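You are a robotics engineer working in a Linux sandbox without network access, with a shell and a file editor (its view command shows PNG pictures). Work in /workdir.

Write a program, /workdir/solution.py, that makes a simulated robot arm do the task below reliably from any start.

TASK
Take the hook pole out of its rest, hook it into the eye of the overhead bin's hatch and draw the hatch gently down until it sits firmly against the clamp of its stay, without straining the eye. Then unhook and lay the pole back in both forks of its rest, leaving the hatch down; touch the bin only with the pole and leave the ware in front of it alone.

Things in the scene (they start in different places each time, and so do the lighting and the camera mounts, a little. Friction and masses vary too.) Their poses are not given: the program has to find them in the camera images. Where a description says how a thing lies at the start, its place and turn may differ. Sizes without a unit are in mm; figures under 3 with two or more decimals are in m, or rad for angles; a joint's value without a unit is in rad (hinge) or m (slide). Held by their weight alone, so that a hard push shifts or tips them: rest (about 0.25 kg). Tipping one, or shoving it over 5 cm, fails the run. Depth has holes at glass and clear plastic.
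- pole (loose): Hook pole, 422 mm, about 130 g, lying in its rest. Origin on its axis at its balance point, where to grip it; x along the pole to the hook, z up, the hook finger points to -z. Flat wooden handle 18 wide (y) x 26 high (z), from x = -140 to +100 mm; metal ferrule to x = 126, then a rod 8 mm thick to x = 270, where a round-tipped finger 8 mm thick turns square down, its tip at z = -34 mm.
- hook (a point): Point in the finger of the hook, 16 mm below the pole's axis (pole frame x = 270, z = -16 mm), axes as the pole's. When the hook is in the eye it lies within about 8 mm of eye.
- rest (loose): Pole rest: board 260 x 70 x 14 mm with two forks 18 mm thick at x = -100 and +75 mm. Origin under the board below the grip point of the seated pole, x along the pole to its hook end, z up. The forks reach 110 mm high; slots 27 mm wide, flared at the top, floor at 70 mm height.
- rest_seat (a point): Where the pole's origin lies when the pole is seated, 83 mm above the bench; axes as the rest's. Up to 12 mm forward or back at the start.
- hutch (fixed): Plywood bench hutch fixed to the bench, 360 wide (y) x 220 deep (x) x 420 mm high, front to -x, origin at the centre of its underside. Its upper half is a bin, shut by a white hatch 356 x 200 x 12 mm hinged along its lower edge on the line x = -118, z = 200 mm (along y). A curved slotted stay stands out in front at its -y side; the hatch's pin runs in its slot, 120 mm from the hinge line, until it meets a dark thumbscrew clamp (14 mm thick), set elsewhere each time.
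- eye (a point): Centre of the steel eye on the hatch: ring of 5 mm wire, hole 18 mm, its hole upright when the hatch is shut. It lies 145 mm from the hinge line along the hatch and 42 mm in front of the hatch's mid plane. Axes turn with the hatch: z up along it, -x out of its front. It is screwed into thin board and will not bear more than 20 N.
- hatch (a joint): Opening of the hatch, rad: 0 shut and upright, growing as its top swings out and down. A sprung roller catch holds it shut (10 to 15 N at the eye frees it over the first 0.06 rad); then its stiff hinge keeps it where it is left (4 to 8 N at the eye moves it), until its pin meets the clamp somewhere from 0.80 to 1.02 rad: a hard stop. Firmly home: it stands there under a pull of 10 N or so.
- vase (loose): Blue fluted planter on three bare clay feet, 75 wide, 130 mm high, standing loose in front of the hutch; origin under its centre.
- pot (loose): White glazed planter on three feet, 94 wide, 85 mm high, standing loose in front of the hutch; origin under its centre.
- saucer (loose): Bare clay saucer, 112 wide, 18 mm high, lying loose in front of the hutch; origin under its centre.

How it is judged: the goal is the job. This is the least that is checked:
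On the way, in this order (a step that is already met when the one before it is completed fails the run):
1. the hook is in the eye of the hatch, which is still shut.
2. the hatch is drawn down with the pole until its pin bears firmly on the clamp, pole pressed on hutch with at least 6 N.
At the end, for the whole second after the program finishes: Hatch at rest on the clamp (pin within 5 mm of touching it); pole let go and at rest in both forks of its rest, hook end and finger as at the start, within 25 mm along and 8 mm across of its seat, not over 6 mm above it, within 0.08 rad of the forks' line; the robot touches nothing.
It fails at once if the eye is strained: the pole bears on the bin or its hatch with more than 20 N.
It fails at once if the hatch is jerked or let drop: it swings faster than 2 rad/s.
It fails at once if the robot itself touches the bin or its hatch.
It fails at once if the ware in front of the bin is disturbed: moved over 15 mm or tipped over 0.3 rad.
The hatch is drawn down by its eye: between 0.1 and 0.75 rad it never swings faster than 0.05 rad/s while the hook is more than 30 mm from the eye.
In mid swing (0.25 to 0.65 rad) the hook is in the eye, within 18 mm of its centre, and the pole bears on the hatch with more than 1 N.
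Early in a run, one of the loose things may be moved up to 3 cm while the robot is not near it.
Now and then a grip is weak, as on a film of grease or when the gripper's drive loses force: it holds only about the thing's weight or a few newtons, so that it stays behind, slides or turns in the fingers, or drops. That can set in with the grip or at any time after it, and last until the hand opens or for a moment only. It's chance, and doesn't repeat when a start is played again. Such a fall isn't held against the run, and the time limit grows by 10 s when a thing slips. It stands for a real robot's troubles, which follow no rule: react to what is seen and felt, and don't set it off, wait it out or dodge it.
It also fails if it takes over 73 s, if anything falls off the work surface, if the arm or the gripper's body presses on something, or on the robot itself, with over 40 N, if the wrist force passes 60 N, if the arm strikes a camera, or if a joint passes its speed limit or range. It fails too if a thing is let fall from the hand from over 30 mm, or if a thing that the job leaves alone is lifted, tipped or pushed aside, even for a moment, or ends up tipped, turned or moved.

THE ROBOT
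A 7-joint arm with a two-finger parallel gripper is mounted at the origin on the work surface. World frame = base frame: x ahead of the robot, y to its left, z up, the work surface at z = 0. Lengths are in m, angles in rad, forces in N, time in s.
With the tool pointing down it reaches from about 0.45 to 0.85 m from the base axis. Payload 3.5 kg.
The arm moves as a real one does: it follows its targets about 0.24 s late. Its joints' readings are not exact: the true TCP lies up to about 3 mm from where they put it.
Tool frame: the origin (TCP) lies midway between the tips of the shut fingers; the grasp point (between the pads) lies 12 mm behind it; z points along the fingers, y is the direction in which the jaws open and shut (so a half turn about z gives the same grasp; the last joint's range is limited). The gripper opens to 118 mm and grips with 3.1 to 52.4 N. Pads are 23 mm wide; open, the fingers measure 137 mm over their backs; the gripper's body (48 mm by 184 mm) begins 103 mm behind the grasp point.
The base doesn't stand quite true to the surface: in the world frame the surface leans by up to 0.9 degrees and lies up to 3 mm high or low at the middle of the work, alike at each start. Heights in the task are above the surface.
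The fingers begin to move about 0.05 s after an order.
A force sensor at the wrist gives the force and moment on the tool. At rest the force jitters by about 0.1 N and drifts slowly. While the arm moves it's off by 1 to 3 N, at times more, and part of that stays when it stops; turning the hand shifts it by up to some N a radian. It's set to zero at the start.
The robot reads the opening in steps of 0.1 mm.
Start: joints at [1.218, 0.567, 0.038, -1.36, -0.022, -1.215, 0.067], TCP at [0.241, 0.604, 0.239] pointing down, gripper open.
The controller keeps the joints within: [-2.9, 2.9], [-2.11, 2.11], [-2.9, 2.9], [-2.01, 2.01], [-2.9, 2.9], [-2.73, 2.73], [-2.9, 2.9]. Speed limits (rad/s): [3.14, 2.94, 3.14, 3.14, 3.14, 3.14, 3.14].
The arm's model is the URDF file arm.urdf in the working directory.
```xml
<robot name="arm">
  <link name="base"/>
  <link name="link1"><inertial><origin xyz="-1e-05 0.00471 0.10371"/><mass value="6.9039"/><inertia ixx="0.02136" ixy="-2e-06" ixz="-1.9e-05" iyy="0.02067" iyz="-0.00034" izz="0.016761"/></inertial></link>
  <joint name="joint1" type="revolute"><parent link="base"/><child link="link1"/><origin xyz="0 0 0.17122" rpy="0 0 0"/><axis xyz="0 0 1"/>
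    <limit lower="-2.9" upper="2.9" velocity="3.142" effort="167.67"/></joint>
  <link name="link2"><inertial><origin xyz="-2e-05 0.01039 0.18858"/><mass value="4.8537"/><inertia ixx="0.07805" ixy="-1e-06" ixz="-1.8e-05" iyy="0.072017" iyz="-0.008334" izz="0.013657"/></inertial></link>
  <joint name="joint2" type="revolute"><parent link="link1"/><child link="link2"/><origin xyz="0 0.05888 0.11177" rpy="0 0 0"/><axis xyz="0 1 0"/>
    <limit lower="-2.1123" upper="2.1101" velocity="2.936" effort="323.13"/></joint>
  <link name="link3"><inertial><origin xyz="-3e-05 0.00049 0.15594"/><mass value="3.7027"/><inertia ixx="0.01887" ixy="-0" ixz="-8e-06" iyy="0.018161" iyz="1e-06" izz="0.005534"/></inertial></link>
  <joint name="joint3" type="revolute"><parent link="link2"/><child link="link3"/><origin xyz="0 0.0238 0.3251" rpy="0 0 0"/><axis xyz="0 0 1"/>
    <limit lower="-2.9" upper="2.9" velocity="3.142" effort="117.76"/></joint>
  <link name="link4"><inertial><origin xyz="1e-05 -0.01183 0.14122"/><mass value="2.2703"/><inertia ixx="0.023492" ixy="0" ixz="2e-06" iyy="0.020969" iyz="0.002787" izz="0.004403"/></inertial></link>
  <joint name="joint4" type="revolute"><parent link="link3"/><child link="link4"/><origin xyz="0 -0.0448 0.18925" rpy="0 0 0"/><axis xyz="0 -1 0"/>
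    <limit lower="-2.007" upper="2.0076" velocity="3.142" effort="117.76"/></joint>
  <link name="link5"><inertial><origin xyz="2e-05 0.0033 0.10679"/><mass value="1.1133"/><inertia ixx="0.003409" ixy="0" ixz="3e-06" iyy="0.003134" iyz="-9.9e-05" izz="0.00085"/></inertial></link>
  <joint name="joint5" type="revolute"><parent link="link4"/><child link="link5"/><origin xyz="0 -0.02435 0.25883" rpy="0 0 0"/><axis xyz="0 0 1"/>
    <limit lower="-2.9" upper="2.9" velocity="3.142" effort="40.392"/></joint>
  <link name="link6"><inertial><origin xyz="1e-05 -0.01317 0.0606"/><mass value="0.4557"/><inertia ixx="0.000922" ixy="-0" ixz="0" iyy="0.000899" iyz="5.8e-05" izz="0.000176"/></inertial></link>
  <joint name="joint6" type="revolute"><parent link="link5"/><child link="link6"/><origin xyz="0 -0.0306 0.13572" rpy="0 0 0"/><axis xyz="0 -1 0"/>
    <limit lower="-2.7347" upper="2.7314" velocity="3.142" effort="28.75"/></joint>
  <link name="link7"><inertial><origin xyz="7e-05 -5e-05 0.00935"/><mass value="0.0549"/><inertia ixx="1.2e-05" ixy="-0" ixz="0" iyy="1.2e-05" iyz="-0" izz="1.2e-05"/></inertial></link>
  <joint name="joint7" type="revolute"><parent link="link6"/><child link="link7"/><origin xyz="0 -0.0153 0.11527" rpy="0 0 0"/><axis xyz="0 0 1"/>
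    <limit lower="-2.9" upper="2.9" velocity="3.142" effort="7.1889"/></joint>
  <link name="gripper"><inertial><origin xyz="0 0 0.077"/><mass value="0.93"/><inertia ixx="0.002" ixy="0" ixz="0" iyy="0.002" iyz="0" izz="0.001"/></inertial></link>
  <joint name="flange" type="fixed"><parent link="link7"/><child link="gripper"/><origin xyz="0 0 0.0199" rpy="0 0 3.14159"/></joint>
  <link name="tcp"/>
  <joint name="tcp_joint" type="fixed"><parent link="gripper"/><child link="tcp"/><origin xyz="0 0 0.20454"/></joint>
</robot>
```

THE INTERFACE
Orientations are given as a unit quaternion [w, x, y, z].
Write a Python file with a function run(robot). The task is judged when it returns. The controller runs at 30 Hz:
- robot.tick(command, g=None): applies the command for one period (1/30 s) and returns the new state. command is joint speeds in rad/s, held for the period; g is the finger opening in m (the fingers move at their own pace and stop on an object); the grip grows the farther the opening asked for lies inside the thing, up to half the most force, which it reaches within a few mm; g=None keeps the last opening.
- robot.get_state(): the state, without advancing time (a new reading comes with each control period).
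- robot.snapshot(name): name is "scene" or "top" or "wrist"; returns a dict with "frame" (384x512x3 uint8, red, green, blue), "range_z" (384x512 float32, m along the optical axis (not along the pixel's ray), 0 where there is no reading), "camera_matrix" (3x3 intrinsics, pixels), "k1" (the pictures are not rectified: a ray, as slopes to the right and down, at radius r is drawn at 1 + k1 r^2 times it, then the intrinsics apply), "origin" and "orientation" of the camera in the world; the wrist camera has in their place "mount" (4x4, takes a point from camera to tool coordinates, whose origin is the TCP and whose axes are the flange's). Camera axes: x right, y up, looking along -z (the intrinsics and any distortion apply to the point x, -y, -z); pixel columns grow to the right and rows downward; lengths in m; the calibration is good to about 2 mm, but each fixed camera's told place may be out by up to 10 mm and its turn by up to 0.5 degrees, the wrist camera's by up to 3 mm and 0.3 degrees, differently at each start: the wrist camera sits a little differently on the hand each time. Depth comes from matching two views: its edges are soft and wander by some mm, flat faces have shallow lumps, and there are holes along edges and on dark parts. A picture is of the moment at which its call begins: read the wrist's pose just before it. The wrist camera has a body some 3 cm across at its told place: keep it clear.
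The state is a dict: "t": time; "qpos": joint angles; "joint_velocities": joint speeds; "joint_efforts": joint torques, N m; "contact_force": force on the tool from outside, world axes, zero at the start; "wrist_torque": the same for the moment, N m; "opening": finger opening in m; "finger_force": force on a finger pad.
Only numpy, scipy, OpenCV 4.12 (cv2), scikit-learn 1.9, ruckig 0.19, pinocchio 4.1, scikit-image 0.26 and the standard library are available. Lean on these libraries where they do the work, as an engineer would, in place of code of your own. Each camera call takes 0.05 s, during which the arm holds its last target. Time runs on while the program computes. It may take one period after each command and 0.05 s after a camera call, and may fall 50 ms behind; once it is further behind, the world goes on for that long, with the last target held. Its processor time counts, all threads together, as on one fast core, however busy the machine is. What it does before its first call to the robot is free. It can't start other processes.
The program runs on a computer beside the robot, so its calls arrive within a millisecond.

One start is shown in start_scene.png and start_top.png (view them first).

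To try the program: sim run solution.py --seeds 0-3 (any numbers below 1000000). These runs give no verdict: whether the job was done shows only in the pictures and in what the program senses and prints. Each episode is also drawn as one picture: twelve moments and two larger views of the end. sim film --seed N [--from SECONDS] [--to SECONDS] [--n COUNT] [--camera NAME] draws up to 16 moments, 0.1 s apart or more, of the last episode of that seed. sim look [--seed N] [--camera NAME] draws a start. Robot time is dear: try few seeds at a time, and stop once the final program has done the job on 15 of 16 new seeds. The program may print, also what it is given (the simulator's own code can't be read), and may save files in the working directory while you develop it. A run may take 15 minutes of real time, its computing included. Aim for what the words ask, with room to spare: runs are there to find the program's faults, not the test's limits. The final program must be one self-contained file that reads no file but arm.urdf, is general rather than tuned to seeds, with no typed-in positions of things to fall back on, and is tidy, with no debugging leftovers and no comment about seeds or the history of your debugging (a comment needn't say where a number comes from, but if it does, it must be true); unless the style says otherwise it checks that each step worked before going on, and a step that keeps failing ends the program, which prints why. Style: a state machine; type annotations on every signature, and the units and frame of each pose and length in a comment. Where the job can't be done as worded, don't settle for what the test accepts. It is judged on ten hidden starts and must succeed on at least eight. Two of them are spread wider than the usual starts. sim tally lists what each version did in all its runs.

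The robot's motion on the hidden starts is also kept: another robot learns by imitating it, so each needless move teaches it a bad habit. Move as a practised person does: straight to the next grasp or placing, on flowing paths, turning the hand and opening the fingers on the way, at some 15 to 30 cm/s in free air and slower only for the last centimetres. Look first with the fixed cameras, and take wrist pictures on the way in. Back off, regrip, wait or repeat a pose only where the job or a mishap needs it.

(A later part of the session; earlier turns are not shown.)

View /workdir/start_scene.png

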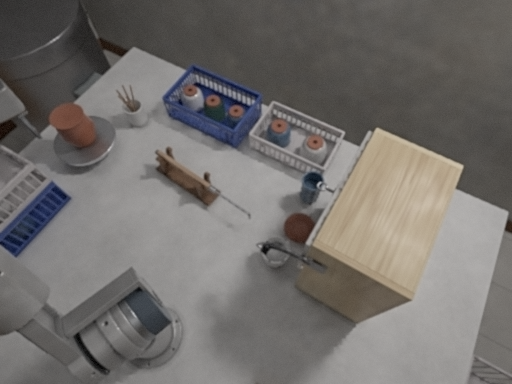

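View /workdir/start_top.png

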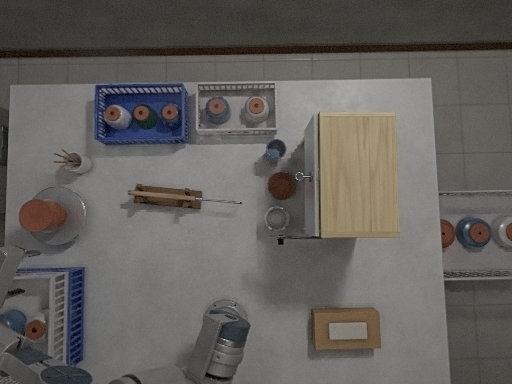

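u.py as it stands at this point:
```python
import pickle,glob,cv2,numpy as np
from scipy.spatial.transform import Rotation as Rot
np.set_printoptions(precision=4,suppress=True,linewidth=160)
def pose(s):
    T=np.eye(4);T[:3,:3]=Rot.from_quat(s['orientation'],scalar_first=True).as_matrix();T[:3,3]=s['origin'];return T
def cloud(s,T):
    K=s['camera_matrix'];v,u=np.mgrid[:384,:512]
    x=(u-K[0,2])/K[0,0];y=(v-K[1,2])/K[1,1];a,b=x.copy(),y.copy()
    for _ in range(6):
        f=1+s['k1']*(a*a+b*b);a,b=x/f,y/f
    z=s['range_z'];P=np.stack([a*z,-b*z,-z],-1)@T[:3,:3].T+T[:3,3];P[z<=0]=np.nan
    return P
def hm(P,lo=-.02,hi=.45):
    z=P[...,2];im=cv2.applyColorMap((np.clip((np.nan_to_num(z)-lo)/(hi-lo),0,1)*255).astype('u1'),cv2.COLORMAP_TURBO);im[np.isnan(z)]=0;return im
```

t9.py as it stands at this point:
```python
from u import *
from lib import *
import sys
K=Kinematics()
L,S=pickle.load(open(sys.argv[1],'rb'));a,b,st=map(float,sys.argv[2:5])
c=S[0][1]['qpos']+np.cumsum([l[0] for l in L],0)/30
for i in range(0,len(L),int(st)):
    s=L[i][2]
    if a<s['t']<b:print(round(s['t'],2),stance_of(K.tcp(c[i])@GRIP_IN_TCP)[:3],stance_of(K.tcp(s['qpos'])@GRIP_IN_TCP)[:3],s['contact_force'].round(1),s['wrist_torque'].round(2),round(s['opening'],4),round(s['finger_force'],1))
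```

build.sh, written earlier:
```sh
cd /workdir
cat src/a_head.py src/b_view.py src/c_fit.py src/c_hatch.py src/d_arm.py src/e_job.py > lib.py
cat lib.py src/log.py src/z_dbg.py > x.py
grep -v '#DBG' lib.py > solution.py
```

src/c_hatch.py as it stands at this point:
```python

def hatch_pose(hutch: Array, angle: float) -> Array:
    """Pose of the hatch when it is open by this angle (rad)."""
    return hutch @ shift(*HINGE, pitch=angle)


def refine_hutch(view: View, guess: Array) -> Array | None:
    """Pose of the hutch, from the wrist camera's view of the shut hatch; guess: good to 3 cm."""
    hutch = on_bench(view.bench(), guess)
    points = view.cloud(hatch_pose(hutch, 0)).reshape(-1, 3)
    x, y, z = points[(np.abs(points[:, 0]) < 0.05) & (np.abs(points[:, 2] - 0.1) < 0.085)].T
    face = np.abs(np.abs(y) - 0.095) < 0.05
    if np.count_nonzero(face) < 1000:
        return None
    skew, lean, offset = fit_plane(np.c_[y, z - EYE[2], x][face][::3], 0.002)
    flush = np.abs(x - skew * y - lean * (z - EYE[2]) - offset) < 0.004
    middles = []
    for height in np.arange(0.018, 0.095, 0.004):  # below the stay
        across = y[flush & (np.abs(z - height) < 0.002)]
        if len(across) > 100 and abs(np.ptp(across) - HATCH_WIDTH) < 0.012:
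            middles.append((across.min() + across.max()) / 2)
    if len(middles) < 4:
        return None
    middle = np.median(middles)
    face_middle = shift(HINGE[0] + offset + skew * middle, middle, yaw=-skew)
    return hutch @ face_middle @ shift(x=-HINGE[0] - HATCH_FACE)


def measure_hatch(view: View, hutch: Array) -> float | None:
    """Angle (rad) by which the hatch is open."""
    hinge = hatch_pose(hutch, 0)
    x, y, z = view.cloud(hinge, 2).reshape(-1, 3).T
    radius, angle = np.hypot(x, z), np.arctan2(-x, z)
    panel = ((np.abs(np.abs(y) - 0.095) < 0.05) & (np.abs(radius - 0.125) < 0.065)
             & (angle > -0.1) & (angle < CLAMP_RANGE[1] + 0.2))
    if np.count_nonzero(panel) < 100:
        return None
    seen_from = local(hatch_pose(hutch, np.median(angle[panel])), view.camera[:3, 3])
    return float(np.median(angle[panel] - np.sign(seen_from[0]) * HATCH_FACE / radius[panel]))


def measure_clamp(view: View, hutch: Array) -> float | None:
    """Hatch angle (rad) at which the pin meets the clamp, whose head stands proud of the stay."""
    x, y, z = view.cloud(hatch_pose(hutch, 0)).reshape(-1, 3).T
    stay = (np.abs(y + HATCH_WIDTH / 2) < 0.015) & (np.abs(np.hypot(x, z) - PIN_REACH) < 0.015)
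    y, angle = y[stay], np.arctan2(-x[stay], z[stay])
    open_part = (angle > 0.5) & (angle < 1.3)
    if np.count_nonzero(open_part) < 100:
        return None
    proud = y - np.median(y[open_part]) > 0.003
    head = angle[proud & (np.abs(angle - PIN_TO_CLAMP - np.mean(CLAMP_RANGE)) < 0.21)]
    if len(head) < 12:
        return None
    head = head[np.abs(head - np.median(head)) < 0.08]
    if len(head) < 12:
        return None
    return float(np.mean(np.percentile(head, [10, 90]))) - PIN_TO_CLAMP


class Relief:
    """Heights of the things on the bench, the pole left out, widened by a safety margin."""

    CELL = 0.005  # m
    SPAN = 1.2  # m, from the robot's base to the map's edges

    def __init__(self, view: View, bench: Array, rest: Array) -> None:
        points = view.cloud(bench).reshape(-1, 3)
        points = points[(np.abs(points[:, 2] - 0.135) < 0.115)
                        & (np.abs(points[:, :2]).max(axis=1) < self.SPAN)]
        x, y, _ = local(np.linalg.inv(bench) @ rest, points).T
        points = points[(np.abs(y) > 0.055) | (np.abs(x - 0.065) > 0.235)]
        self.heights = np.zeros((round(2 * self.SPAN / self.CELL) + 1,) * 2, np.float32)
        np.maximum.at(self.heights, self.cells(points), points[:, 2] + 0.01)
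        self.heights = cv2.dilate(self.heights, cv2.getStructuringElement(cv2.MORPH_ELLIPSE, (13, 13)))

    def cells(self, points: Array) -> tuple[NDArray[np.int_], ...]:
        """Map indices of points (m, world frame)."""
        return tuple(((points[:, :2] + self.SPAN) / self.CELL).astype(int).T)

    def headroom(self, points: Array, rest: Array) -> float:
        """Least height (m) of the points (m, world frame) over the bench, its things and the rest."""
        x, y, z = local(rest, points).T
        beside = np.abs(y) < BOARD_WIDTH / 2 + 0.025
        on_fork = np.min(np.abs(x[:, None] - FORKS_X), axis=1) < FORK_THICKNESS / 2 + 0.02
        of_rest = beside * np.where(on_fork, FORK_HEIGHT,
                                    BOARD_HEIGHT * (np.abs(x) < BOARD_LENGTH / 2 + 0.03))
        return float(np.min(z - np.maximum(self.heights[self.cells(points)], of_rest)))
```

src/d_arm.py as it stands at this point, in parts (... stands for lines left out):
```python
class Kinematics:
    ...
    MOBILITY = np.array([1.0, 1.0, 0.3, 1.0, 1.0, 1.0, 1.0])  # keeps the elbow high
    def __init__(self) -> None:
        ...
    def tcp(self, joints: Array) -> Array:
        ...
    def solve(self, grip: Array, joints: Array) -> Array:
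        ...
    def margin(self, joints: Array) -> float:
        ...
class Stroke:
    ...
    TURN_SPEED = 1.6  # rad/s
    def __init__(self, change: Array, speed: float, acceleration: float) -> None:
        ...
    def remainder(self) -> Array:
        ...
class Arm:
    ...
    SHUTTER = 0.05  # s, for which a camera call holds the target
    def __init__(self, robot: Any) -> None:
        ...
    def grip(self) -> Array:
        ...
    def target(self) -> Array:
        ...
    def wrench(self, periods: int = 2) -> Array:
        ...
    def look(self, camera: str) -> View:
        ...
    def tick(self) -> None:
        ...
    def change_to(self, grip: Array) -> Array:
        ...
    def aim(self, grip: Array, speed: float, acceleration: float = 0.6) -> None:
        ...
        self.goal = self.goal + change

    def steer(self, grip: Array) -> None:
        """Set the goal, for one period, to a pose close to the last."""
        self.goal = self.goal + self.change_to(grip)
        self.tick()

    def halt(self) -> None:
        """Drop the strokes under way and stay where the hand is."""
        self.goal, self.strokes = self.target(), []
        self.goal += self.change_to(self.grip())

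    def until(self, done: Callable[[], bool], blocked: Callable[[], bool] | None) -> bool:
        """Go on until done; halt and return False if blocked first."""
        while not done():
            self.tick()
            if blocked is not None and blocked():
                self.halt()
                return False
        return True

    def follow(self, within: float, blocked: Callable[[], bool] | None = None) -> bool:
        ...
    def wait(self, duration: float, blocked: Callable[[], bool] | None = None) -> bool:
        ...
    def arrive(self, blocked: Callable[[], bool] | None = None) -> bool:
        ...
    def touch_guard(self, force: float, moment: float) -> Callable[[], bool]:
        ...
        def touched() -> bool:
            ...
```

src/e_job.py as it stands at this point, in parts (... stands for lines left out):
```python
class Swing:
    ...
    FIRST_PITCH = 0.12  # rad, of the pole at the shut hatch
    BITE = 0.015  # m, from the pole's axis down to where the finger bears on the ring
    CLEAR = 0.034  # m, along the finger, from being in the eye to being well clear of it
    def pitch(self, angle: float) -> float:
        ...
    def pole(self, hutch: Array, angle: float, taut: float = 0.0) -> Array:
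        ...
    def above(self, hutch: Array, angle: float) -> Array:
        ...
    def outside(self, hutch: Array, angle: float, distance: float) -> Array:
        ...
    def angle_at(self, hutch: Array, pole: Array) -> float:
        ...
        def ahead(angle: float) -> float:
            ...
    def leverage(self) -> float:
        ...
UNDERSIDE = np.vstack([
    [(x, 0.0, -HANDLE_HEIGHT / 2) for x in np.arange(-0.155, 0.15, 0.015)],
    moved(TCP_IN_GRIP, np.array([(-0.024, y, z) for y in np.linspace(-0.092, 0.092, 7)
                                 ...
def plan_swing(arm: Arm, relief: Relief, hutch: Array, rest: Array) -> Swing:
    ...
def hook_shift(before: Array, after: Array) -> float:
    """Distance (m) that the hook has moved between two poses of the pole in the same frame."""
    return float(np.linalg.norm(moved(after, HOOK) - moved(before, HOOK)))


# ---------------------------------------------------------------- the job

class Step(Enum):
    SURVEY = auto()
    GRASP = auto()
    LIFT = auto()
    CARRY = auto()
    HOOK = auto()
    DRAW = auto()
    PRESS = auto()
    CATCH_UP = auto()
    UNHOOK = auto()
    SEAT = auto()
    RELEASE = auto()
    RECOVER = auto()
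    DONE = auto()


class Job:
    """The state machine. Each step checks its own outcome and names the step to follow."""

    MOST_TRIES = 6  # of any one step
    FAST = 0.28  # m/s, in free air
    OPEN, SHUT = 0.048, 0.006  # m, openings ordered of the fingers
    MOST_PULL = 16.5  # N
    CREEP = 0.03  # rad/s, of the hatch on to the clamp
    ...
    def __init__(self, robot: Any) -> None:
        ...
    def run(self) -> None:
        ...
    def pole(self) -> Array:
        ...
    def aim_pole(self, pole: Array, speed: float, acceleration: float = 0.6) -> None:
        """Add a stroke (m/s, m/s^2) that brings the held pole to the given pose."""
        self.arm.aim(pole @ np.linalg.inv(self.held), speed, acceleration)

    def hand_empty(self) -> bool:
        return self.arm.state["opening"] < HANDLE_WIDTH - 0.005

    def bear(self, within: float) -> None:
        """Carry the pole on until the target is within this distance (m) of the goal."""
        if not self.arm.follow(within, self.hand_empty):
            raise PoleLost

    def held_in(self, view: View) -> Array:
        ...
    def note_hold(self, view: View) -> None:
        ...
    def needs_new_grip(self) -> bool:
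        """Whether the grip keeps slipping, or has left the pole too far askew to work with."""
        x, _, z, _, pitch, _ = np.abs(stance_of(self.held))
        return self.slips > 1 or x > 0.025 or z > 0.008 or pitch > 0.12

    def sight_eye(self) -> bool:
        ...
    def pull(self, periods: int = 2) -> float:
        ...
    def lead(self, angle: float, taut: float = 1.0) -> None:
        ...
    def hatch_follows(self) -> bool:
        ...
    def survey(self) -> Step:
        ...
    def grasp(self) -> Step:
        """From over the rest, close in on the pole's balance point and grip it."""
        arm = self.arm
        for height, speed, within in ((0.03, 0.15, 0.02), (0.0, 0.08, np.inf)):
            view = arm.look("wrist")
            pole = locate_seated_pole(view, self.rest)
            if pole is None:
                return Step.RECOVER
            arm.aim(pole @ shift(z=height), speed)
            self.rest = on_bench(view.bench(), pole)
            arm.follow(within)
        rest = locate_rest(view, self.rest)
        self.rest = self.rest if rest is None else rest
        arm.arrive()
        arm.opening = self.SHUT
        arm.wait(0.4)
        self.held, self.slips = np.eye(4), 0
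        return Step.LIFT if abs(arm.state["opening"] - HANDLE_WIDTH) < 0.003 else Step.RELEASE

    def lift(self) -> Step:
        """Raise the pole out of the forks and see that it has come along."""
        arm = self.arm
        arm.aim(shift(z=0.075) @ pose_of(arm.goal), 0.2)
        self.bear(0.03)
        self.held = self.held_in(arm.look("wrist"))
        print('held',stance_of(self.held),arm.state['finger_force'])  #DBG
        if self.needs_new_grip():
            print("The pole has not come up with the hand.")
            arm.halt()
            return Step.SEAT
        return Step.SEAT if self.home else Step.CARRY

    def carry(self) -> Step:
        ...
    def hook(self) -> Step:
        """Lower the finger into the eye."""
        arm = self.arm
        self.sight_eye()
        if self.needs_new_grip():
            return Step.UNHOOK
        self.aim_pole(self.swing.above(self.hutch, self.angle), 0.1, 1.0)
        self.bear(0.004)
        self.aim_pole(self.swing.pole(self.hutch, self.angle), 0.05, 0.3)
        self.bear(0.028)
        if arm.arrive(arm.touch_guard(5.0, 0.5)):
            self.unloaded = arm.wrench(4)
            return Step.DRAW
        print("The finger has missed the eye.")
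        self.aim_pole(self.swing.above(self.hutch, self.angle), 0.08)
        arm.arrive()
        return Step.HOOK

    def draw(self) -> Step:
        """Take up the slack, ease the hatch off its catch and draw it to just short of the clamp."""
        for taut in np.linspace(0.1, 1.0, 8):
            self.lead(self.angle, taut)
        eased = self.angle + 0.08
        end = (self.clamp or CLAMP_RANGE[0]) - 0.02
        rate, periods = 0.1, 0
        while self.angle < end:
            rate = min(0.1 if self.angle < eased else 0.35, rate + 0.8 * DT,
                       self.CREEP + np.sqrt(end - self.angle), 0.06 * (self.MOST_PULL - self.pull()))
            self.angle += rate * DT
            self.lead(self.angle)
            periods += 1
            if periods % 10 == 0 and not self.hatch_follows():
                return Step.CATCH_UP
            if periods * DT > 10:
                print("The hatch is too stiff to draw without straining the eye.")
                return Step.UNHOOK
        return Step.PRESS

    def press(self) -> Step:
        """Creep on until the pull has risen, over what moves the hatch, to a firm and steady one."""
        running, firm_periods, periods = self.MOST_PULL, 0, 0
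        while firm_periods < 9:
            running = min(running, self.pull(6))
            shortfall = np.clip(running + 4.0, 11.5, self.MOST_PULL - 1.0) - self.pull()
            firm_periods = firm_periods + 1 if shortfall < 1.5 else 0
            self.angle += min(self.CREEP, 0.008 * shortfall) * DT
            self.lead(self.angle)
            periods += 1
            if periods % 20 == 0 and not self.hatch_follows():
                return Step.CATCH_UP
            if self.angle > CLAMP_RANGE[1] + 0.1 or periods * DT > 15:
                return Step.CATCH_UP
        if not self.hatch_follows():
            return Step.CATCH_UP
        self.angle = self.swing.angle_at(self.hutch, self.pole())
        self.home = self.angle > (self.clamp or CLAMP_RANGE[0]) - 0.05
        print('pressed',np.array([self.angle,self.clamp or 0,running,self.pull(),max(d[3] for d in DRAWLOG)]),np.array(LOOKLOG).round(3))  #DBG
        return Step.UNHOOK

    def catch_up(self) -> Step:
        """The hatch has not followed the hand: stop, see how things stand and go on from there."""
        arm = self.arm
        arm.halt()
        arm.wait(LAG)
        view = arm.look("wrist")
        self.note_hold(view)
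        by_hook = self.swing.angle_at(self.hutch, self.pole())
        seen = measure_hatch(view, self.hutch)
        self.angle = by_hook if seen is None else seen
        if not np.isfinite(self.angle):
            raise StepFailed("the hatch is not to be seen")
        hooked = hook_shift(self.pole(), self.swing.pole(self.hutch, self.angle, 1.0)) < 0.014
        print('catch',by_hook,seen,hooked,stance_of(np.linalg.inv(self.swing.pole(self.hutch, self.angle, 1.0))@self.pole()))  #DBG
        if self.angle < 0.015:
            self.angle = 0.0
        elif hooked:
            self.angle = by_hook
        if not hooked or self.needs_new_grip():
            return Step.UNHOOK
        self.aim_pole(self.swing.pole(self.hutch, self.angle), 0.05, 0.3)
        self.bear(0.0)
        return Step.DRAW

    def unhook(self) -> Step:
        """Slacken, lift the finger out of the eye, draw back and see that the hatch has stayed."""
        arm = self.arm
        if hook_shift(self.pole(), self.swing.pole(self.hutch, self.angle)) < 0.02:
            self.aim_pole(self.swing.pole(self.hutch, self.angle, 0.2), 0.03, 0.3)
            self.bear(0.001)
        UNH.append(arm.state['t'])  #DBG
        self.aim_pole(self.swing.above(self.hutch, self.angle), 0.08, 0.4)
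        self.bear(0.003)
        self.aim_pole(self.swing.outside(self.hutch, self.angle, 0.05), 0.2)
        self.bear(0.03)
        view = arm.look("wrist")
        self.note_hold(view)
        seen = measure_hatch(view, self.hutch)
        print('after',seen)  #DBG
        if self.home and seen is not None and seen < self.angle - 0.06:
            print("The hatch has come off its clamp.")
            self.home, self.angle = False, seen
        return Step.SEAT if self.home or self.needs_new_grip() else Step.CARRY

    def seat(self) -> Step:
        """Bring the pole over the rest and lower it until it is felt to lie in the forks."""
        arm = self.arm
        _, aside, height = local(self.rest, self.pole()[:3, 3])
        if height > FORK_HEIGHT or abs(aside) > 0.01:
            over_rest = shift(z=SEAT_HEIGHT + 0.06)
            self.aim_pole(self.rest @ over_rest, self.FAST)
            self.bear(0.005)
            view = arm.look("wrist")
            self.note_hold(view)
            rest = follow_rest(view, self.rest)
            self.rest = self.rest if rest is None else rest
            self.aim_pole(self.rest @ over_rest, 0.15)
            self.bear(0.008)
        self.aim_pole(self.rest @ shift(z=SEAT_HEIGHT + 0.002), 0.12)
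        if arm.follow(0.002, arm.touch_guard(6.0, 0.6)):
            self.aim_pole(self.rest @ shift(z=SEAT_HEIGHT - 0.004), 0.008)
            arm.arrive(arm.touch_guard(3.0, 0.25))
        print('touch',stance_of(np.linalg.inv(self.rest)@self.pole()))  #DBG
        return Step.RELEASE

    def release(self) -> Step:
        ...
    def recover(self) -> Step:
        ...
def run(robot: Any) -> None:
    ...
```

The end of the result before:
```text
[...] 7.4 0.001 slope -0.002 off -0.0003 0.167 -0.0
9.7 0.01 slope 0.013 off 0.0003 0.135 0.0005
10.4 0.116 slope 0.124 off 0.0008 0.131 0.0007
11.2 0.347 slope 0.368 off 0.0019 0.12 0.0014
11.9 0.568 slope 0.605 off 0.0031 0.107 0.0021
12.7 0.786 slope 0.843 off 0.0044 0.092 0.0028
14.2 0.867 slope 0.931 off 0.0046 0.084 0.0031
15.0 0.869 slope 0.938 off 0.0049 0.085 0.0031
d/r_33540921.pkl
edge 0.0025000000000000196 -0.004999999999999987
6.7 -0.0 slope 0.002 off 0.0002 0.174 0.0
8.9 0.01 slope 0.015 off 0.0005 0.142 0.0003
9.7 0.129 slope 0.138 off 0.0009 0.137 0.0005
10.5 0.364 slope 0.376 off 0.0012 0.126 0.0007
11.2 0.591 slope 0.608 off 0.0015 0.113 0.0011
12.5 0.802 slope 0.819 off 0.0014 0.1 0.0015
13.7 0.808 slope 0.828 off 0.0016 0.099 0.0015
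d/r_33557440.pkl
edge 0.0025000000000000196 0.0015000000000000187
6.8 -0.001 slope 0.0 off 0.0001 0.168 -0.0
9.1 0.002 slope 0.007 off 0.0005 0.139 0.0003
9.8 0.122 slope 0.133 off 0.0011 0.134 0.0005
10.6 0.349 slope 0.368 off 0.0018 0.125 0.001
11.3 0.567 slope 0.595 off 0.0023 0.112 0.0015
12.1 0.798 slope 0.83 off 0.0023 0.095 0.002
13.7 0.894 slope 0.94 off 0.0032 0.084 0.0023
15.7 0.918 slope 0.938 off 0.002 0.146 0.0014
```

```bash
cd /workdir; python3 - <<'E'
from u import *
from lib import *
K=Kinematics()
for f in sorted(glob.glob('d/r_*')):
    L,S=pickle.load(open(f,'rb'))
    t=np.array([l[2]['t'] for l in L]);ff=np.array([l[2]['finger_force'] for l in L]);g=np.array([l[1] for l in L])
    shut=ndimage.binary_erosion(g<.01,iterations=8)
    print(f,ff[shut].min().round(1),ff[shut].max().round(1),[(float(a.round(2)),float(b.round(1))) for a,b in zip(t[shut&(ff<23)],ff[shut&(ff<23)])][:30])
L,S=pickle.load(open('d/r_33877669.pkl','rb'))
for n,st,x in S[3:8]:print(st['t'],stance_of(locate_held_pole(View(x,K.tcp(st['qpos'])))))
from scipy.optimize import least_squares
from scipy.signal import lfilter
t=np.array([l[2]['t'] for l in L]);c=S[0][1]['qpos']+np.cumsum([l[0] for l in L],0)/30;q=np.array([l[2]['qpos'] for l in L]);v=np.array([l[2]['joint_velocities'] for l in L])
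tk=np.sort(np.r_[t,t-1/30+1e-6]);
for j in range(7):
    ck=np.ravel(np.c_[np.r_[c[0,j],c[:-1,j]],c[:,j]])
    def model(p):
        tt=np.arange(0,t[-1],.002);u=np.interp(tt-p[0],tk,ck)-c[0,j]
        for T in p[1:3]: a=np.exp(-.002/T);u=lfilter([1-a],[1,-a],u)
        return np.interp(t,tt,u)+c[0,j]-q[:,j]-p[3]*np.tanh(v[:,j]/.005)
    r=least_squares(model,[.05,.1,.03,.002],bounds=(1e-5,1));print(j,r.x,np.abs(r.fun).max(),r.fun.std())
E
```

```text
d/r_31751441.pkl 26.2 26.2 []
d/r_33540921.pkl 26.2 26.3 []
d/r_33555595.pkl 26.2 26.2 []
d/r_33557440.pkl 26.2 26.2 []
d/r_33635371.pkl 26.2 26.3 []
d/r_33877669.pkl 10.3 26.2 [(5.27, 12.8), (5.3, 10.8), (5.33, 10.3)]
d/r_34037460.pkl 4.0 26.2 [(3.95, 14.7), (3.98, 5.7), (4.02, 4.4), (4.05, 4.1), (4.08, 4.0), (4.12, 4.0), (4.15, 4.0), (4.18, 4.0), (4.22, 4.0), (4.25, 4.0), (4.28, 4.0), (4.32, 4.0), (4.35, 4.0), (4.38, 4.0), (4.42, 4.0), (4.45, 4.0), (4.48, 4.0)]
4.45 [ 0.0005 -0.0011 -0.0007  0.0012  0.0006 -0.    ]
6.1 [-0.0002 -0.0009 -0.0032  0.0011 -0.0242  0.    ]
6.75 [-0.0005 -0.0009 -0.0032  0.0018 -0.0236  0.0001]
8.6333 [-0.0005 -0.001  -0.0032  0.0024 -0.0233  0.0001]
9.0167 [-0.0005 -0.001  -0.0032  0.0054 -0.0244  0.0002]
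0 [0.062  0.089  0.0885 0.0001] 0.004460114536533576 0.0012157655493400504
1 [0.1333 0.1016 0.0011 0.0006] 0.009077813905966774 0.002689337044155852
2 [0.1042 0.1331 0.0002 0.0005] 0.004686279327355875 0.0014152296675776397
3 [0.0542 0.0916 0.0916 0.0005] 0.006119790391172854 0.001911720017552348
4 [0.0442 0.0961 0.0961 0.0001] 0.004727172478065892 0.001289145987366481
5 [0.0504 0.0936 0.0937 0.0008] 0.007069193719477683 0.001926505391124868
6 [0.0439 0.1166 0.0695 0.0003] 0.0034191850799339908 0.0007496549709570596
```

```bash
cd /workdir; python3 - <<'E'
def sub(f,*pairs):
    s=open(f).read()
    for a,b in pairs:
        assert s.count(a)==1,(f,a,s.count(a))
        s=s.replace(a,b)
    open(f,'w').write(s)
s=open('src/c_hatch.py').read()
i=s.index('def measure_hatch');j=s.index('def measure_clamp')
s=s[:i]+'''def measure_hatch(view: View, hutch: Array) -> float | None:
    """Angle (rad) by which the hatch is open, from the slope of its face."""
    points = view.cloud(hatch_pose(hutch, 0), 2).reshape(-1, 3)
    x, y, z = points.T
    bearing = np.arctan2(-x, z)
    panel = ((np.abs(np.abs(y) - 0.095) < 0.06) & (np.abs(np.hypot(x, z) - 0.105) < 0.08)
             & (bearing > -0.1) & (bearing < CLAMP_RANGE[1] + 0.3))
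    if np.count_nonzero(panel) < 150:
        return None
    rough = np.median(bearing[panel])
    face = local(shift(pitch=rough), points[panel])[:, [1, 2, 0]]
    return float(rough - np.arctan(fit_plane(face, 0.002)[1]))


'''+s[j:]
open('src/c_hatch.py','w').write(s)
sub('src/d_arm.py',('''    def halt(self) -> None:
        """Drop the strokes under way and stay where the hand is."""
        self.goal, self.strokes = self.target(), []
''','''    def coast(self) -> None:
        """Drop the strokes under way; the hand runs out to its present target."""
        self.goal, self.strokes = self.target(), []

    def halt(self) -> None:
        """Drop the strokes under way and stay where the hand is."""
        self.coast()
'''),('''        """Go on until done; halt and return False if blocked first."""
''','''        """Go on until done; return False if blocked first."""
'''),('''                self.halt()
                return False''','''                return False'''))
sub('src/e_job.py',
('''    def bear(self, within''','''    def grip_weak(self) -> bool:
        """Whether the fingers press with much less than their usual force."""
        return self.arm.state["finger_force"] < self.LEAST_GRIP

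    def lower(self, force: float, moment: float, within: float | None = None) -> bool:
        """Carry the pole to the goal, or to within a distance (m) of it; if the load changes by
        this force (N) or moment (N m) first, halt and return False."""
        touched = self.arm.touch_guard(force, moment)

        def blocked() -> bool:
            return self.hand_empty() or touched()

        free = self.arm.arrive(blocked) if within is None else self.arm.follow(within, blocked)
        if not free:
            self.arm.halt()
        if self.hand_empty():
            raise PoleLost
        return free

    def bear(self, within'''),
("    MOST_PULL = 16.5  # N\n","    LEAST_GRIP = 18.0  # N, on a pad\n    MOST_PULL = 16.5  # N\n"),
("return self.slips > 1 or x >","return self.grip_weak() or self.slips > 1 or x >"),
('"""Whether the grip keeps slipping, or has left the pole too far askew to work with."""','"""Whether the grip is weak, keeps slipping, or has left the pole too far askew."""'),
("        return Step.LIFT if abs(arm.state[\"opening\"] - HANDLE_WIDTH) < 0.003 else Step.RELEASE\n",
'''        if abs(arm.state["opening"] - HANDLE_WIDTH) < 0.003 and not self.grip_weak():
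            return Step.LIFT
        print("The grip is not sound.")
        return Step.RELEASE
'''),
('''        self.bear(0.03)
        self.held = self.held_in(arm.look("wrist"))
''','''        if not arm.follow(0.03, self.grip_weak):
            print("The grip has gone weak.")
            arm.halt()
            return Step.RELEASE
        self.held = self.held_in(arm.look("wrist"))
'''),
('''            print("The pole has not come up with the hand.")
            arm.halt()
            return Step.SEAT''','''            print("The pole has not come up with the hand.")
            arm.coast()
            self.bear(0.0)
            arm.wait(LAG)
            self.held = self.held_in(arm.look("wrist"))
            return Step.SEAT'''),
("        if arm.arrive(arm.touch_guard(5.0, 0.5)):","        if self.lower(5.0, 0.5):"),
("            if periods % 10 == 0 and not self.hatch_follows():","            if self.grip_weak() or (periods % 10 == 0 and not self.hatch_follows()):"),
("            if periods % 20 == 0 and not self.hatch_follows():","            if self.grip_weak() or (periods % 20 == 0 and not self.hatch_follows()):"),
('''        if hook_shift(self.pole(), self.swing.pole(self.hutch, self.angle)) < 0.02:
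            self.aim_pole(self.swing.pole(self.hutch, self.angle, 0.2), 0.03, 0.3)
            self.bear(0.001)
''','''        if self.pull() > 4.0:
            self.aim_pole(self.pole() @ shift(x=0.004), 0.04, 0.5)
            arm.wait(0.6, lambda: self.pull() < 4.0)
'''),
('''        self.aim_pole(self.swing.above(self.hutch, self.angle), 0.08, 0.4)
        self.bear(0.003)''','''        self.aim_pole(self.swing.above(self.hutch, self.angle), 0.08, 0.5)
        self.bear(0.003)'''),
("seen < self.angle - 0.06","seen < self.angle - 0.04"),
('''        if arm.follow(0.002, arm.touch_guard(6.0, 0.6)):''','''        if self.lower(6.0, 0.6, within=0.002):'''),
("            arm.arrive(arm.touch_guard(3.0, 0.25))","            self.lower(3.0, 0.25)"),
('''        arm.halt()
        arm.opening = self.OPEN
        arm.wait(0.5)  #DBG
''','''        arm.coast()
        arm.opening = self.OPEN
        arm.aim(shift(z=0.03) @ pose_of(arm.goal), 0.2, 1.5)
        arm.wait(1.0)  #DBG
'''),
)
E
cat >> src/z_dbg.py <<'E'
        ff=np.array([l[2]['finger_force'] for l in robot.L]);g=np.array([l[1] for l in robot.L]);w=ndimage.binary_erosion(g<.01,iterations=8)&(ff<23)
        if w.any():print('WEAK',t[w][[0,-1]],w.sum(),ff[w][:8])
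E
sh build.sh; sim run x.py --seeds 8-15 | grep -v -e drawn -e printed
```

```text
seed 8: ran (22.25 s)
  peaks (forces smoothed over 0.04 s; joint_speed as a share of its limit): {'wrist_N': 12.01, 'joint_speed': 0.56}
    SURVEY 0.0; GRASP 2.18; LIFT 4.15; held [-0.0005  0.0011 -0.0003 -0.0049  0.0001 -0.    ] 26.19777649641037
    CARRY 4.68; -0.3 0.5
    HOOK 7.12; DRAW 8.43; PRESS 12.8; pressed [ 0.9954  0.9756  4.6621 13.1418 13.1418] [ 0.011 -0.028 -0.027 -0.022 -0.02  -0.015 -0.012 -0.01  -0.007 -0.009 -0.011 -0.001 -0.004 -0.001]
    UNHOOK 15.08; after 0.9970129564324947
    SEAT 16.97; prongs [0.0746 0.0016] [0.0002 0.0533]
    touch [-0.0009  0.0001  0.0841  0.0011 -0.0012  0.0012]
    RELEASE 19.67; seated [-0.0007 -0.0012  0.0835  0.0015 -0.0033]
    Done: the hatch is on its clamp and the pole is in its rest.
    unhook dM [2.01 0.15 0.37] gap 0.083 saved d/r_35669085.pkl
seed 9: ran (21.85 s)
  peaks (forces smoothed over 0.04 s; joint_speed as a share of its limit): {'wrist_N': 13.24, 'joint_speed': 0.56}
    SURVEY 0.0; GRASP 2.22; LIFT 4.15; held [-0.001  -0.0013 -0.0005  0.0004 -0.0002  0.    ] 26.199880242347717
    CARRY 4.68; 0.0 0.5
    HOOK 6.88; DRAW 8.2; PRESS 12.5; pressed [ 0.972   0.9513  1.737  14.0869 14.2224] [ 0.006 -0.019 -0.018 -0.017 -0.017 -0.015 -0.016 -0.011 -0.01  -0.011 -0.01  -0.004 -0.014 -0.009]
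    UNHOOK 14.85; after 0.9604749037510862
    SEAT 16.77; touch [-0.001  -0.0001  0.0837  0.0016 -0.0009  0.0011]
    RELEASE 19.27; seated [ 0.0003 -0.0011  0.0832 -0.0127 -0.0018]
    Done: the hatch is on its clamp and the pole is in its rest.
    unhook dM [0.92 0.09 0.81] gap 0.083 saved d/r_35646994.pkl
seed 10: ran (20.95 s, 0.05 s of it while the program computed)
  peaks (forces smoothed over 0.04 s; joint_speed as a share of its limit): {'wrist_N': 13.37, 'joint_speed': 0.57}
    SURVEY 0.0; GRASP 2.12; LIFT 4.08; held [-0.      0.002  -0.0005 -0.0026 -0.0018 -0.    ] 26.187318563461304
    CARRY 4.62; -0.05 0.5
    HOOK 6.72; DRAW 8.03; PRESS 12.23; pressed [ 0.9134  0.9116  3.4904 13.8905 14.0421] [ 0.008 -0.017 -0.017 -0.013 -0.012 -0.01  -0.008 -0.006 -0.002 -0.003  0.002 -0.003 -0.004]
    UNHOOK 14.0; after 0.9114002214321504
    SEAT 15.88; touch [-0.0011  0.0001  0.0835  0.0017 -0.0009  0.0013]
    RELEASE 18.32; seated [-0.001  -0.0006  0.0831 -0.0018 -0.0021]
    Done: the hatch is on its clamp and the pole is in its rest.
    unhook dM [0.85 0.07 0.93] gap 0.083 saved d/r_35563984.pkl
seed 11: ran (36.4 s, 0.05 s of it while the program computed)
  peaks (forces smoothed over 0.04 s; joint_speed as a share of its limit): {'wrist_N': 15.17, 'joint_speed': 0.62}
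    SURVEY 0.0; GRASP 1.95; LIFT 3.88; held [-0.     -0.0012  0.0001 -0.0016 -0.0002 -0.    ] 26.200469434261322
    CARRY 4.42; -0.1 0.5
    HOOK 6.52; The finger has missed the eye.
    HOOK 8.47; The pole has slipped in the fingers.
    slip 8.4667 [-0.     -0.0011  0.0002 -0.0021  0.036   0.0001] 26.19983285665512
    DRAW 9.78; CATCH_UP 10.38; The pole has slipped in the fingers.
    slip 10.6333 [-0.0003 -0.0013  0.0003 -0.004   0.0817  0.0004] 26.178908944129944
    catch 0.009761275134453202 -0.0016685638815858717 True [-0.0028  0.0001 -0.0041 -0.003   0.0546  0.0003]
    UNHOOK 10.63; after -0.002441804393613217
    SEAT 12.25; prongs [ 0.0737 -0.001 ] [0.0002 0.0527]
    touch [-0.0014  0.0003  0.0839  0.0024 -0.0006  0.0015]
    RELEASE 15.18; seated [-0.001   0.001   0.083   0.0079 -0.002 ]
    GRASP 16.38; LIFT 18.13; held [ 0.001  -0.0012 -0.0002 -0.002  -0.     -0.    ] 26.19859278202057
    CARRY 18.67; -0.1 0.5
    HOOK 20.77; DRAW 22.08; CATCH_UP 22.68; The pole has slipped in the fingers.
    slip 22.9333 [ 0.0007 -0.0013 -0.     -0.0003  0.0539  0.    ] 26.198943257331848
    catch 0.0009217981353442247 -0.0006884872575014661 True [-0.0016  0.0004 -0.0034 -0.0021  0.0623  0.0008]
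    DRAW 23.42; PRESS 27.3; pressed [ 0.8455  0.8253  5.4795 12.1368 12.1368] [ 0.009  0.014  0.014 -0.03  -0.028 -0.026 -0.025 -0.02  -0.019 -0.013 -0.01  -0.003 -0.005 -0.017 -0.002]
    UNHOOK 29.45; after 0.8331092462302648
    SEAT 31.3; prongs [0.0733 0.0018] [-0.0007  0.0549]
    touch [-0.0013  0.0004  0.0838  0.0026 -0.0005  0.0015]
    RELEASE 33.77; seated [-0.0006  0.0001  0.083   0.0007 -0.0016]
    Done: the hatch is on its clamp and the pole is in its rest.
    unhook dM [0.07 0.04 0.04] unhook dM [0.78 0.27 0.63] gap 0.133 saved d/r_35887436.pkl
seed 12: ran (26.08 s)
  peaks (forces smoothed over 0.04 s; joint_speed as a share of its limit): {'wrist_N': 13.06, 'joint_speed': 0.61}
    SURVEY 0.0; GRASP 1.88; LIFT 3.82; held [-0.0005  0.0003 -0.0008 -0.0016 -0.0017  0.    ] 26.190728545188904
    CARRY 4.35; 0.0 0.5
    HOOK 6.92; The finger has missed the eye.
    HOOK 8.7; The pole has slipped in the fingers.
    slip 8.7 [-0.0008  0.0003 -0.0007 -0.0005  0.0158  0.    ] 26.1985382437706
    The finger has missed the eye.
    HOOK 10.68; DRAW 12.0; PRESS 16.05; pressed [ 0.9058  0.8757  1.8173 13.8525 13.8525] [ 0.008 -0.026 -0.029 -0.027 -0.025 -0.023 -0.025 -0.019 -0.019 -0.018 -0.017 -0.017 -0.017 -0.02 ]
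    UNHOOK 18.65; after 0.8781367607948485
    SEAT 20.5; prongs [0.0747 0.0011] [-0.      0.0525]
    touch [-0.0008  0.0003  0.0836  0.0011 -0.001   0.0013]
    RELEASE 23.5; seated [-0.001  -0.0008  0.0831 -0.0139 -0.0019]
    Done: the hatch is on its clamp and the pole is in its rest.
    unhook dM [2.15 0.54 0.32] gap 0.083 saved d/r_35960093.pkl
seed 13: ran (36.67 s)
  peaks (forces smoothed over 0.04 s; joint_speed as a share of its limit): {'wrist_N': 11.58, 'joint_speed': 0.61}
    SURVEY 0.0; GRASP 1.95; LIFT 3.92; held [-0.0005 -0.0015 -0.0001 -0.0011  0.0002 -0.    ] 26.190361082553864
    CARRY 4.45; 0.0 0.5
    HOOK 6.65; The finger has missed the eye.
    HOOK 8.63; The pole has slipped in the fingers.
    slip 8.6333 [-0.0005 -0.0016  0.      0.0008  0.0402 -0.    ] 26.179747581481934
    The finger has missed the eye.
    HOOK 10.68; The pole has slipped in the fingers.
    slip 10.6833 [-0.0003 -0.0017  0.0003 -0.0039  0.0895  0.0004] 26.186293065547943
    UNHOOK 10.68; after -0.0017316848852744204
    SEAT 11.13; prongs [ 0.0746 -0.0004] [0.0004 0.0554]
    touch [-0.0017  0.0002  0.0843  0.003  -0.001   0.0014]
    RELEASE 14.03; seated [-0.001   0.0008  0.0835  0.0067 -0.0021]
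    GRASP 15.23; LIFT 16.98; held [ 0.001  -0.0016 -0.     -0.0021 -0.0016 -0.    ] 26.200021505355835
    CARRY 17.52; 0.0 0.5
    HOOK 19.62; The finger has missed the eye.
    HOOK 21.5; The pole has slipped in the fingers.
    slip 21.5 [ 0.001  -0.0017  0.0001  0.0001  0.0337 -0.    ] 26.19515150785446
    The finger has missed the eye.
    HOOK 23.35; The pole has slipped in the fingers.
    slip 23.35 [ 0.001  -0.0016  0.0003 -0.0005  0.0735  0.    ] 26.200055480003357
    UNHOOK 23.35; after -0.0013750398205743392
    SEAT 23.8; prongs [ 0.0751 -0.0004] [0.0009 0.0556]
    touch [-0.0016  0.0002  0.0844  0.0029 -0.0008  0.0014]
    RELEASE 26.7; seated [-0.0017 -0.0002  0.0835  0.0151 -0.0027]
    GRASP 27.93; LIFT 29.68; The grip has gone weak.
    RELEASE 29.75; seated [-0.0002 -0.0016  0.0835  0.007  -0.0019]
    GRASP 30.98; LIFT 32.73; held [ 0.0005 -0.0017 -0.     -0.0022 -0.001   0.    ] 26.200557053089142
    CARRY 33.27; 0.0 0.5
    Stopped at step HOOK: it keeps failing.
    unhook dM [0.09 0.07 0.03] unhook dM [0.07 0.06 0.04] gap 0.133 saved d/r_36154720.pkl
seed 14: ran (22.85 s)
  peaks (forces smoothed over 0.04 s; joint_speed as a share of its limit): {'wrist_N': 12.62, 'joint_speed': 0.58}
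    SURVEY 0.0; GRASP 2.02; LIFT 3.98; held [-0.0003 -0.0012 -0.0009  0.0015 -0.0009 -0.    ] 26.1793452501297
    CARRY 4.52; -0.15 0.5
    HOOK 7.25; DRAW 8.57; PRESS 12.83; pressed [ 0.955   0.9328  2.9783 13.1529 13.1529] [ 0.002 -0.024 -0.023 -0.017 -0.02  -0.014 -0.013 -0.012 -0.011 -0.009 -0.004 -0.006 -0.016 -0.013]
    UNHOOK 15.25; after 0.9419164023359211
    SEAT 17.17; prongs [0.0752 0.0003] [-0.0001  0.0515]
    touch [-0.0008  0.0001  0.0833  0.0009 -0.0011  0.0012]
    RELEASE 20.27; seated [-0.0004 -0.0003  0.083  -0.0164 -0.0024]
    Done: the hatch is on its clamp and the pole is in its rest.
    unhook dM [1.77 0.03 0.32] gap 0.083 saved d/r_36007025.pkl
seed 15: ran (21.98 s)
  peaks (forces smoothed over 0.04 s; joint_speed as a share of its limit): {'wrist_N': 12.01, 'joint_speed': 0.58}
    SURVEY 0.0; GRASP 2.08; LIFT 4.02; held [-0.0003  0.0025 -0.0009 -0.0019  0.0008  0.0001] 26.181671619415283
    CARRY 4.55; -0.1 0.5
    HOOK 6.82; DRAW 8.13; PRESS 12.37; pressed [ 0.9444  0.9209  2.0972 12.5849 12.5849] [ 0.012 -0.021 -0.019 -0.019 -0.02  -0.019 -0.022 -0.017 -0.013 -0.012 -0.006 -0.005 -0.008 -0.008]
    UNHOOK 14.85; after 0.9269914120106572
    SEAT 16.77; touch [-0.0006  0.0002  0.0831  0.0007 -0.001   0.0011]
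    RELEASE 19.43; seated [-0.0003  0.0003  0.0828  0.0026 -0.0022]
    Done: the hatch is on its clamp and the pole is in its rest.
    unhook dM [1.03 0.08 0.78] gap 0.083 saved d/r_36264196.pkl
8 run
```

```bash
cd /workdir; python3 t9.py d/r_36154720.pkl 6.3 8.0 2
cat > t11.py <<'E'
from u import *
from lib import *
import sys
K=Kinematics();r=[]
for f in sys.argv[1:]:
    L,S=pickle.load(open(f,'rb'));D=np.array(S[-1][1]);S=S[:-1]
    v=View(S[0][2],np.eye(4));h0=find_hutch(v,v.bench())
    W=[(st['t'],View(x,K.tcp(st['qpos']))) for n,st,x in S if n=='wrist']
    t4,v=W[4];h=refine_hutch(v,h0);H=hatch_pose(h,0);held=locate_held_pole(v)
    c=S[0][1]['qpos']+np.cumsum([l[0] for l in L],0)/30
    out=[];cont=None
    for i,l in enumerate(L):
        s=l[2]
        if s['t']<t4:continue
        tip=local(H,moved(K.tcp(s['qpos'])@GRIP_IN_TCP@held,HOOK_TIP))-EYE
        if not out and tip[2]<.004:out=[tip,local(H,moved(K.tcp(c[i])@GRIP_IN_TCP@held,HOOK_TIP))-EYE]
        if len(D) and s['t']>D[0,0] and cont is None and D[np.argmin(abs(D[:,0]-s['t'])),4]>3: cont=local(H,moved(K.tcp(s['qpos'])@GRIP_IN_TCP@held,HOOK))-EYE
    print(f,'entry meas',out[0]*1e3,'cmd',out[1]*1e3,'contact',None if cont is None else cont*1e3)
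    im=np.clip(cv2.resize(v.colour[...,::-1],None,fx=6,fy=6,interpolation=cv2.INTER_CUBIC)*1.4,0,255).astype('u1')
    a=np.linspace(0,2*np.pi,16)
    for p in v.pixels(moved(H,EYE+.0115*np.c_[np.cos(a),np.sin(a),0*a])): cv2.circle(im,tuple(int(c*6+2.5) for c in p),1,(0,0,255),-1)
    r.append(im[:300,1320:1600])
r+=[r[0]*0]*(-len(r)%5)
cv2.imwrite('m.png',np.vstack([np.hstack(r[i:i+5]) for i in range(0,len(r),5)]))
E
python3 t11.py d/r_3*
```

View /workdir/m.png

```text
6.35 [0.5566 0.0004 0.3657] [0.5653 0.0226 0.3696] [ 1.3  0.2 -1.3] [ 0.72 -0.22  0.  ] 0.0179 26.2
6.42 [ 0.5523 -0.0084  0.3636] [0.564  0.018  0.3696] [1.3 1.2 0.2] [ 0.74 -0.21 -0.02] 0.0179 26.2
6.48 [ 0.5481 -0.0171  0.3615] [0.5615 0.0115 0.3671] [ 1.7  0.8 -1.5] [ 0.77 -0.23  0.01] 0.0179 26.2
6.55 [ 0.5442 -0.0249  0.3597] [0.5579 0.0036 0.3653] [ 1.9  0.5 -1.6] [ 0.77 -0.23 -0.02] 0.0179 26.2
6.62 [ 0.5413 -0.031   0.3582] [ 0.554  -0.0046  0.3643] [ 0.8  0.9 -1.5] [ 0.75 -0.21 -0.01] 0.0179 26.2
6.68 [ 0.539  -0.0356  0.3571] [ 0.5502 -0.0125  0.363 ] [ 0.3 -0.2 -1.7] [ 0.72 -0.22 -0.02] 0.0179 26.2
6.8 [ 0.5385 -0.0366  0.3565] [ 0.5446 -0.0243  0.3606] [ 1.2 -0.1 -1.5] [ 0.71 -0.21 -0.02] 0.0179 26.2
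6.87 [ 0.5384 -0.0367  0.3556] [ 0.5423 -0.0291  0.3594] [ 0.5 -0.4 -1.5] [ 0.72 -0.21 -0.03] 0.0179 26.2
6.93 [ 0.5383 -0.0369  0.3535] [ 0.5408 -0.0321  0.3585] [ 0.5  0.6 -1.2] [ 0.72 -0.2  -0.02] 0.0179 26.2
7.0 [ 0.5382 -0.0373  0.3505] [ 0.5399 -0.034   0.3574] [ 1.2  0.  -1.1] [ 0.73 -0.21 -0.01] 0.0179 26.2
7.07 [ 0.5381 -0.0377  0.3472] [ 0.5394 -0.0351  0.3559] [ 1.  -0.2 -1.2] [ 0.73 -0.22 -0.  ] 0.0179 26.2
7.13 [ 0.5379 -0.0382  0.3439] [ 0.539 -0.036  0.354] [ 1.1  0.6 -1.3] [ 0.74 -0.22 -0.01] 0.0179 26.2
7.2 [ 0.5378 -0.0386  0.3406] [ 0.5387 -0.0368  0.3521] [ 1.   0.4 -1.1] [ 0.74 -0.23 -0.02] 0.0179 26.2
7.27 [ 0.5377 -0.039   0.3373] [ 0.5385 -0.0376  0.3501] [ 0.8  0.3 -1. ] [ 0.75 -0.21 -0.01] 0.0179 26.2
7.33 [ 0.5375 -0.0394  0.334 ] [ 0.5383 -0.0383  0.3479] [ 0.8  0.  -0.9] [ 0.72 -0.21 -0.02] 0.0179 26.2
7.4 [ 0.5374 -0.0398  0.3307] [ 0.5383 -0.0389  0.3449] [ 0.9  0.4 -0.5] [ 0.74 -0.21 -0.02] 0.0179 26.2
7.47 [ 0.5373 -0.0402  0.3276] [ 0.5383 -0.0395  0.3414] [ 0.7  0.3 -0.6] [ 0.75 -0.23 -0.01] 0.0179 26.2
7.53 [ 0.5372 -0.0406  0.325 ] [ 0.5385 -0.04    0.3378] [1.8 2.4 0.8] [ 0.46 -0.2   0.2 ] 0.0179 26.2
7.6 [ 0.5371 -0.0408  0.3236] [ 0.5385 -0.0401  0.3341] [2.1 3.  0.6] [ 0.55 -0.23  0.22] 0.0179 26.2
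7.67 [ 0.5371 -0.0408  0.3231] [ 0.5383 -0.0402  0.3307] [2.5 4.  0.2] [ 0.69 -0.29  0.28] 0.0179 26.2
7.73 [ 0.5371 -0.0408  0.323 ] [ 0.5381 -0.0403  0.328 ] [ 3.2  4.6 -0.4] [ 0.74 -0.32  0.33] 0.0179 26.2
7.8 [ 0.5381 -0.0403  0.3282] [ 0.5379 -0.0404  0.3263] [ 3.   4.7 -0.2] [ 0.81 -0.33  0.35] 0.0179 26.2
7.87 [ 0.5381 -0.0401  0.3294] [ 0.5378 -0.0404  0.3259] [2.9 5.4 0. ] [ 0.83 -0.35  0.36] 0.0179 26.2
7.93 [ 0.5381 -0.0397  0.3326] [ 0.5378 -0.0404  0.3259] [ 2.9  5.  -0.2] [ 0.8  -0.34  0.37] 0.0179 26.2
d/r_31751441.pkl entry meas [0.0086 0.8911 3.2568] cmd [ 1.1034  0.0023 -9.8007] contact [-7.0515 -0.7792 -0.9482]
d/r_33540921.pkl entry meas [-0.513   0.239   3.5442] cmd [ 0.9125  0.1483 -8.1469] contact [-6.4446 -1.0304  0.1233]
d/r_33555595.pkl entry meas [-0.0713  0.5562  3.9036] cmd [ 1.1742  0.1144 -9.801 ] contact [-7.3953 -1.5144 -2.4104]
d/r_33557440.pkl entry meas [0.1032 0.631  2.785 ] cmd [ 1.2298 -0.1461 -9.8007] contact [-0.5169 -1.5328 -0.9214]
d/r_33635371.pkl entry meas [-0.4708  0.374   3.8336] cmd [ 0.9395  0.0138 -8.147 ] contact [-7.7338  0.0691 -0.0719]
d/r_33877669.pkl entry meas [-0.3628  0.3473  3.835 ] cmd [ 0.9702  0.0013 -8.1467] contact [-6.5833 -1.6818 -1.2864]
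Traceback (most recent call last):
  File "/workdir/t11.py", line 9, in <module>
    t4,v=W[4];h=refine_hutch(v,h0);H=hatch_pose(h,0);held=locate_held_pole(v)
                                     ~~~~~~~~~~^^^^^
  File "/workdir/lib.py", line 380, in hatch_pose
    return hutch @ shift(*HINGE, pitch=angle)
           ~~~~~~^~~~~~~~~~~~~~~~~~~~~~~~~~~~
ValueError: matmul: Input operand 0 does not have enough dimensions (has 0, gufunc core with signature (n?,k),(k,m?)->(n?,m?) requires 1)
```

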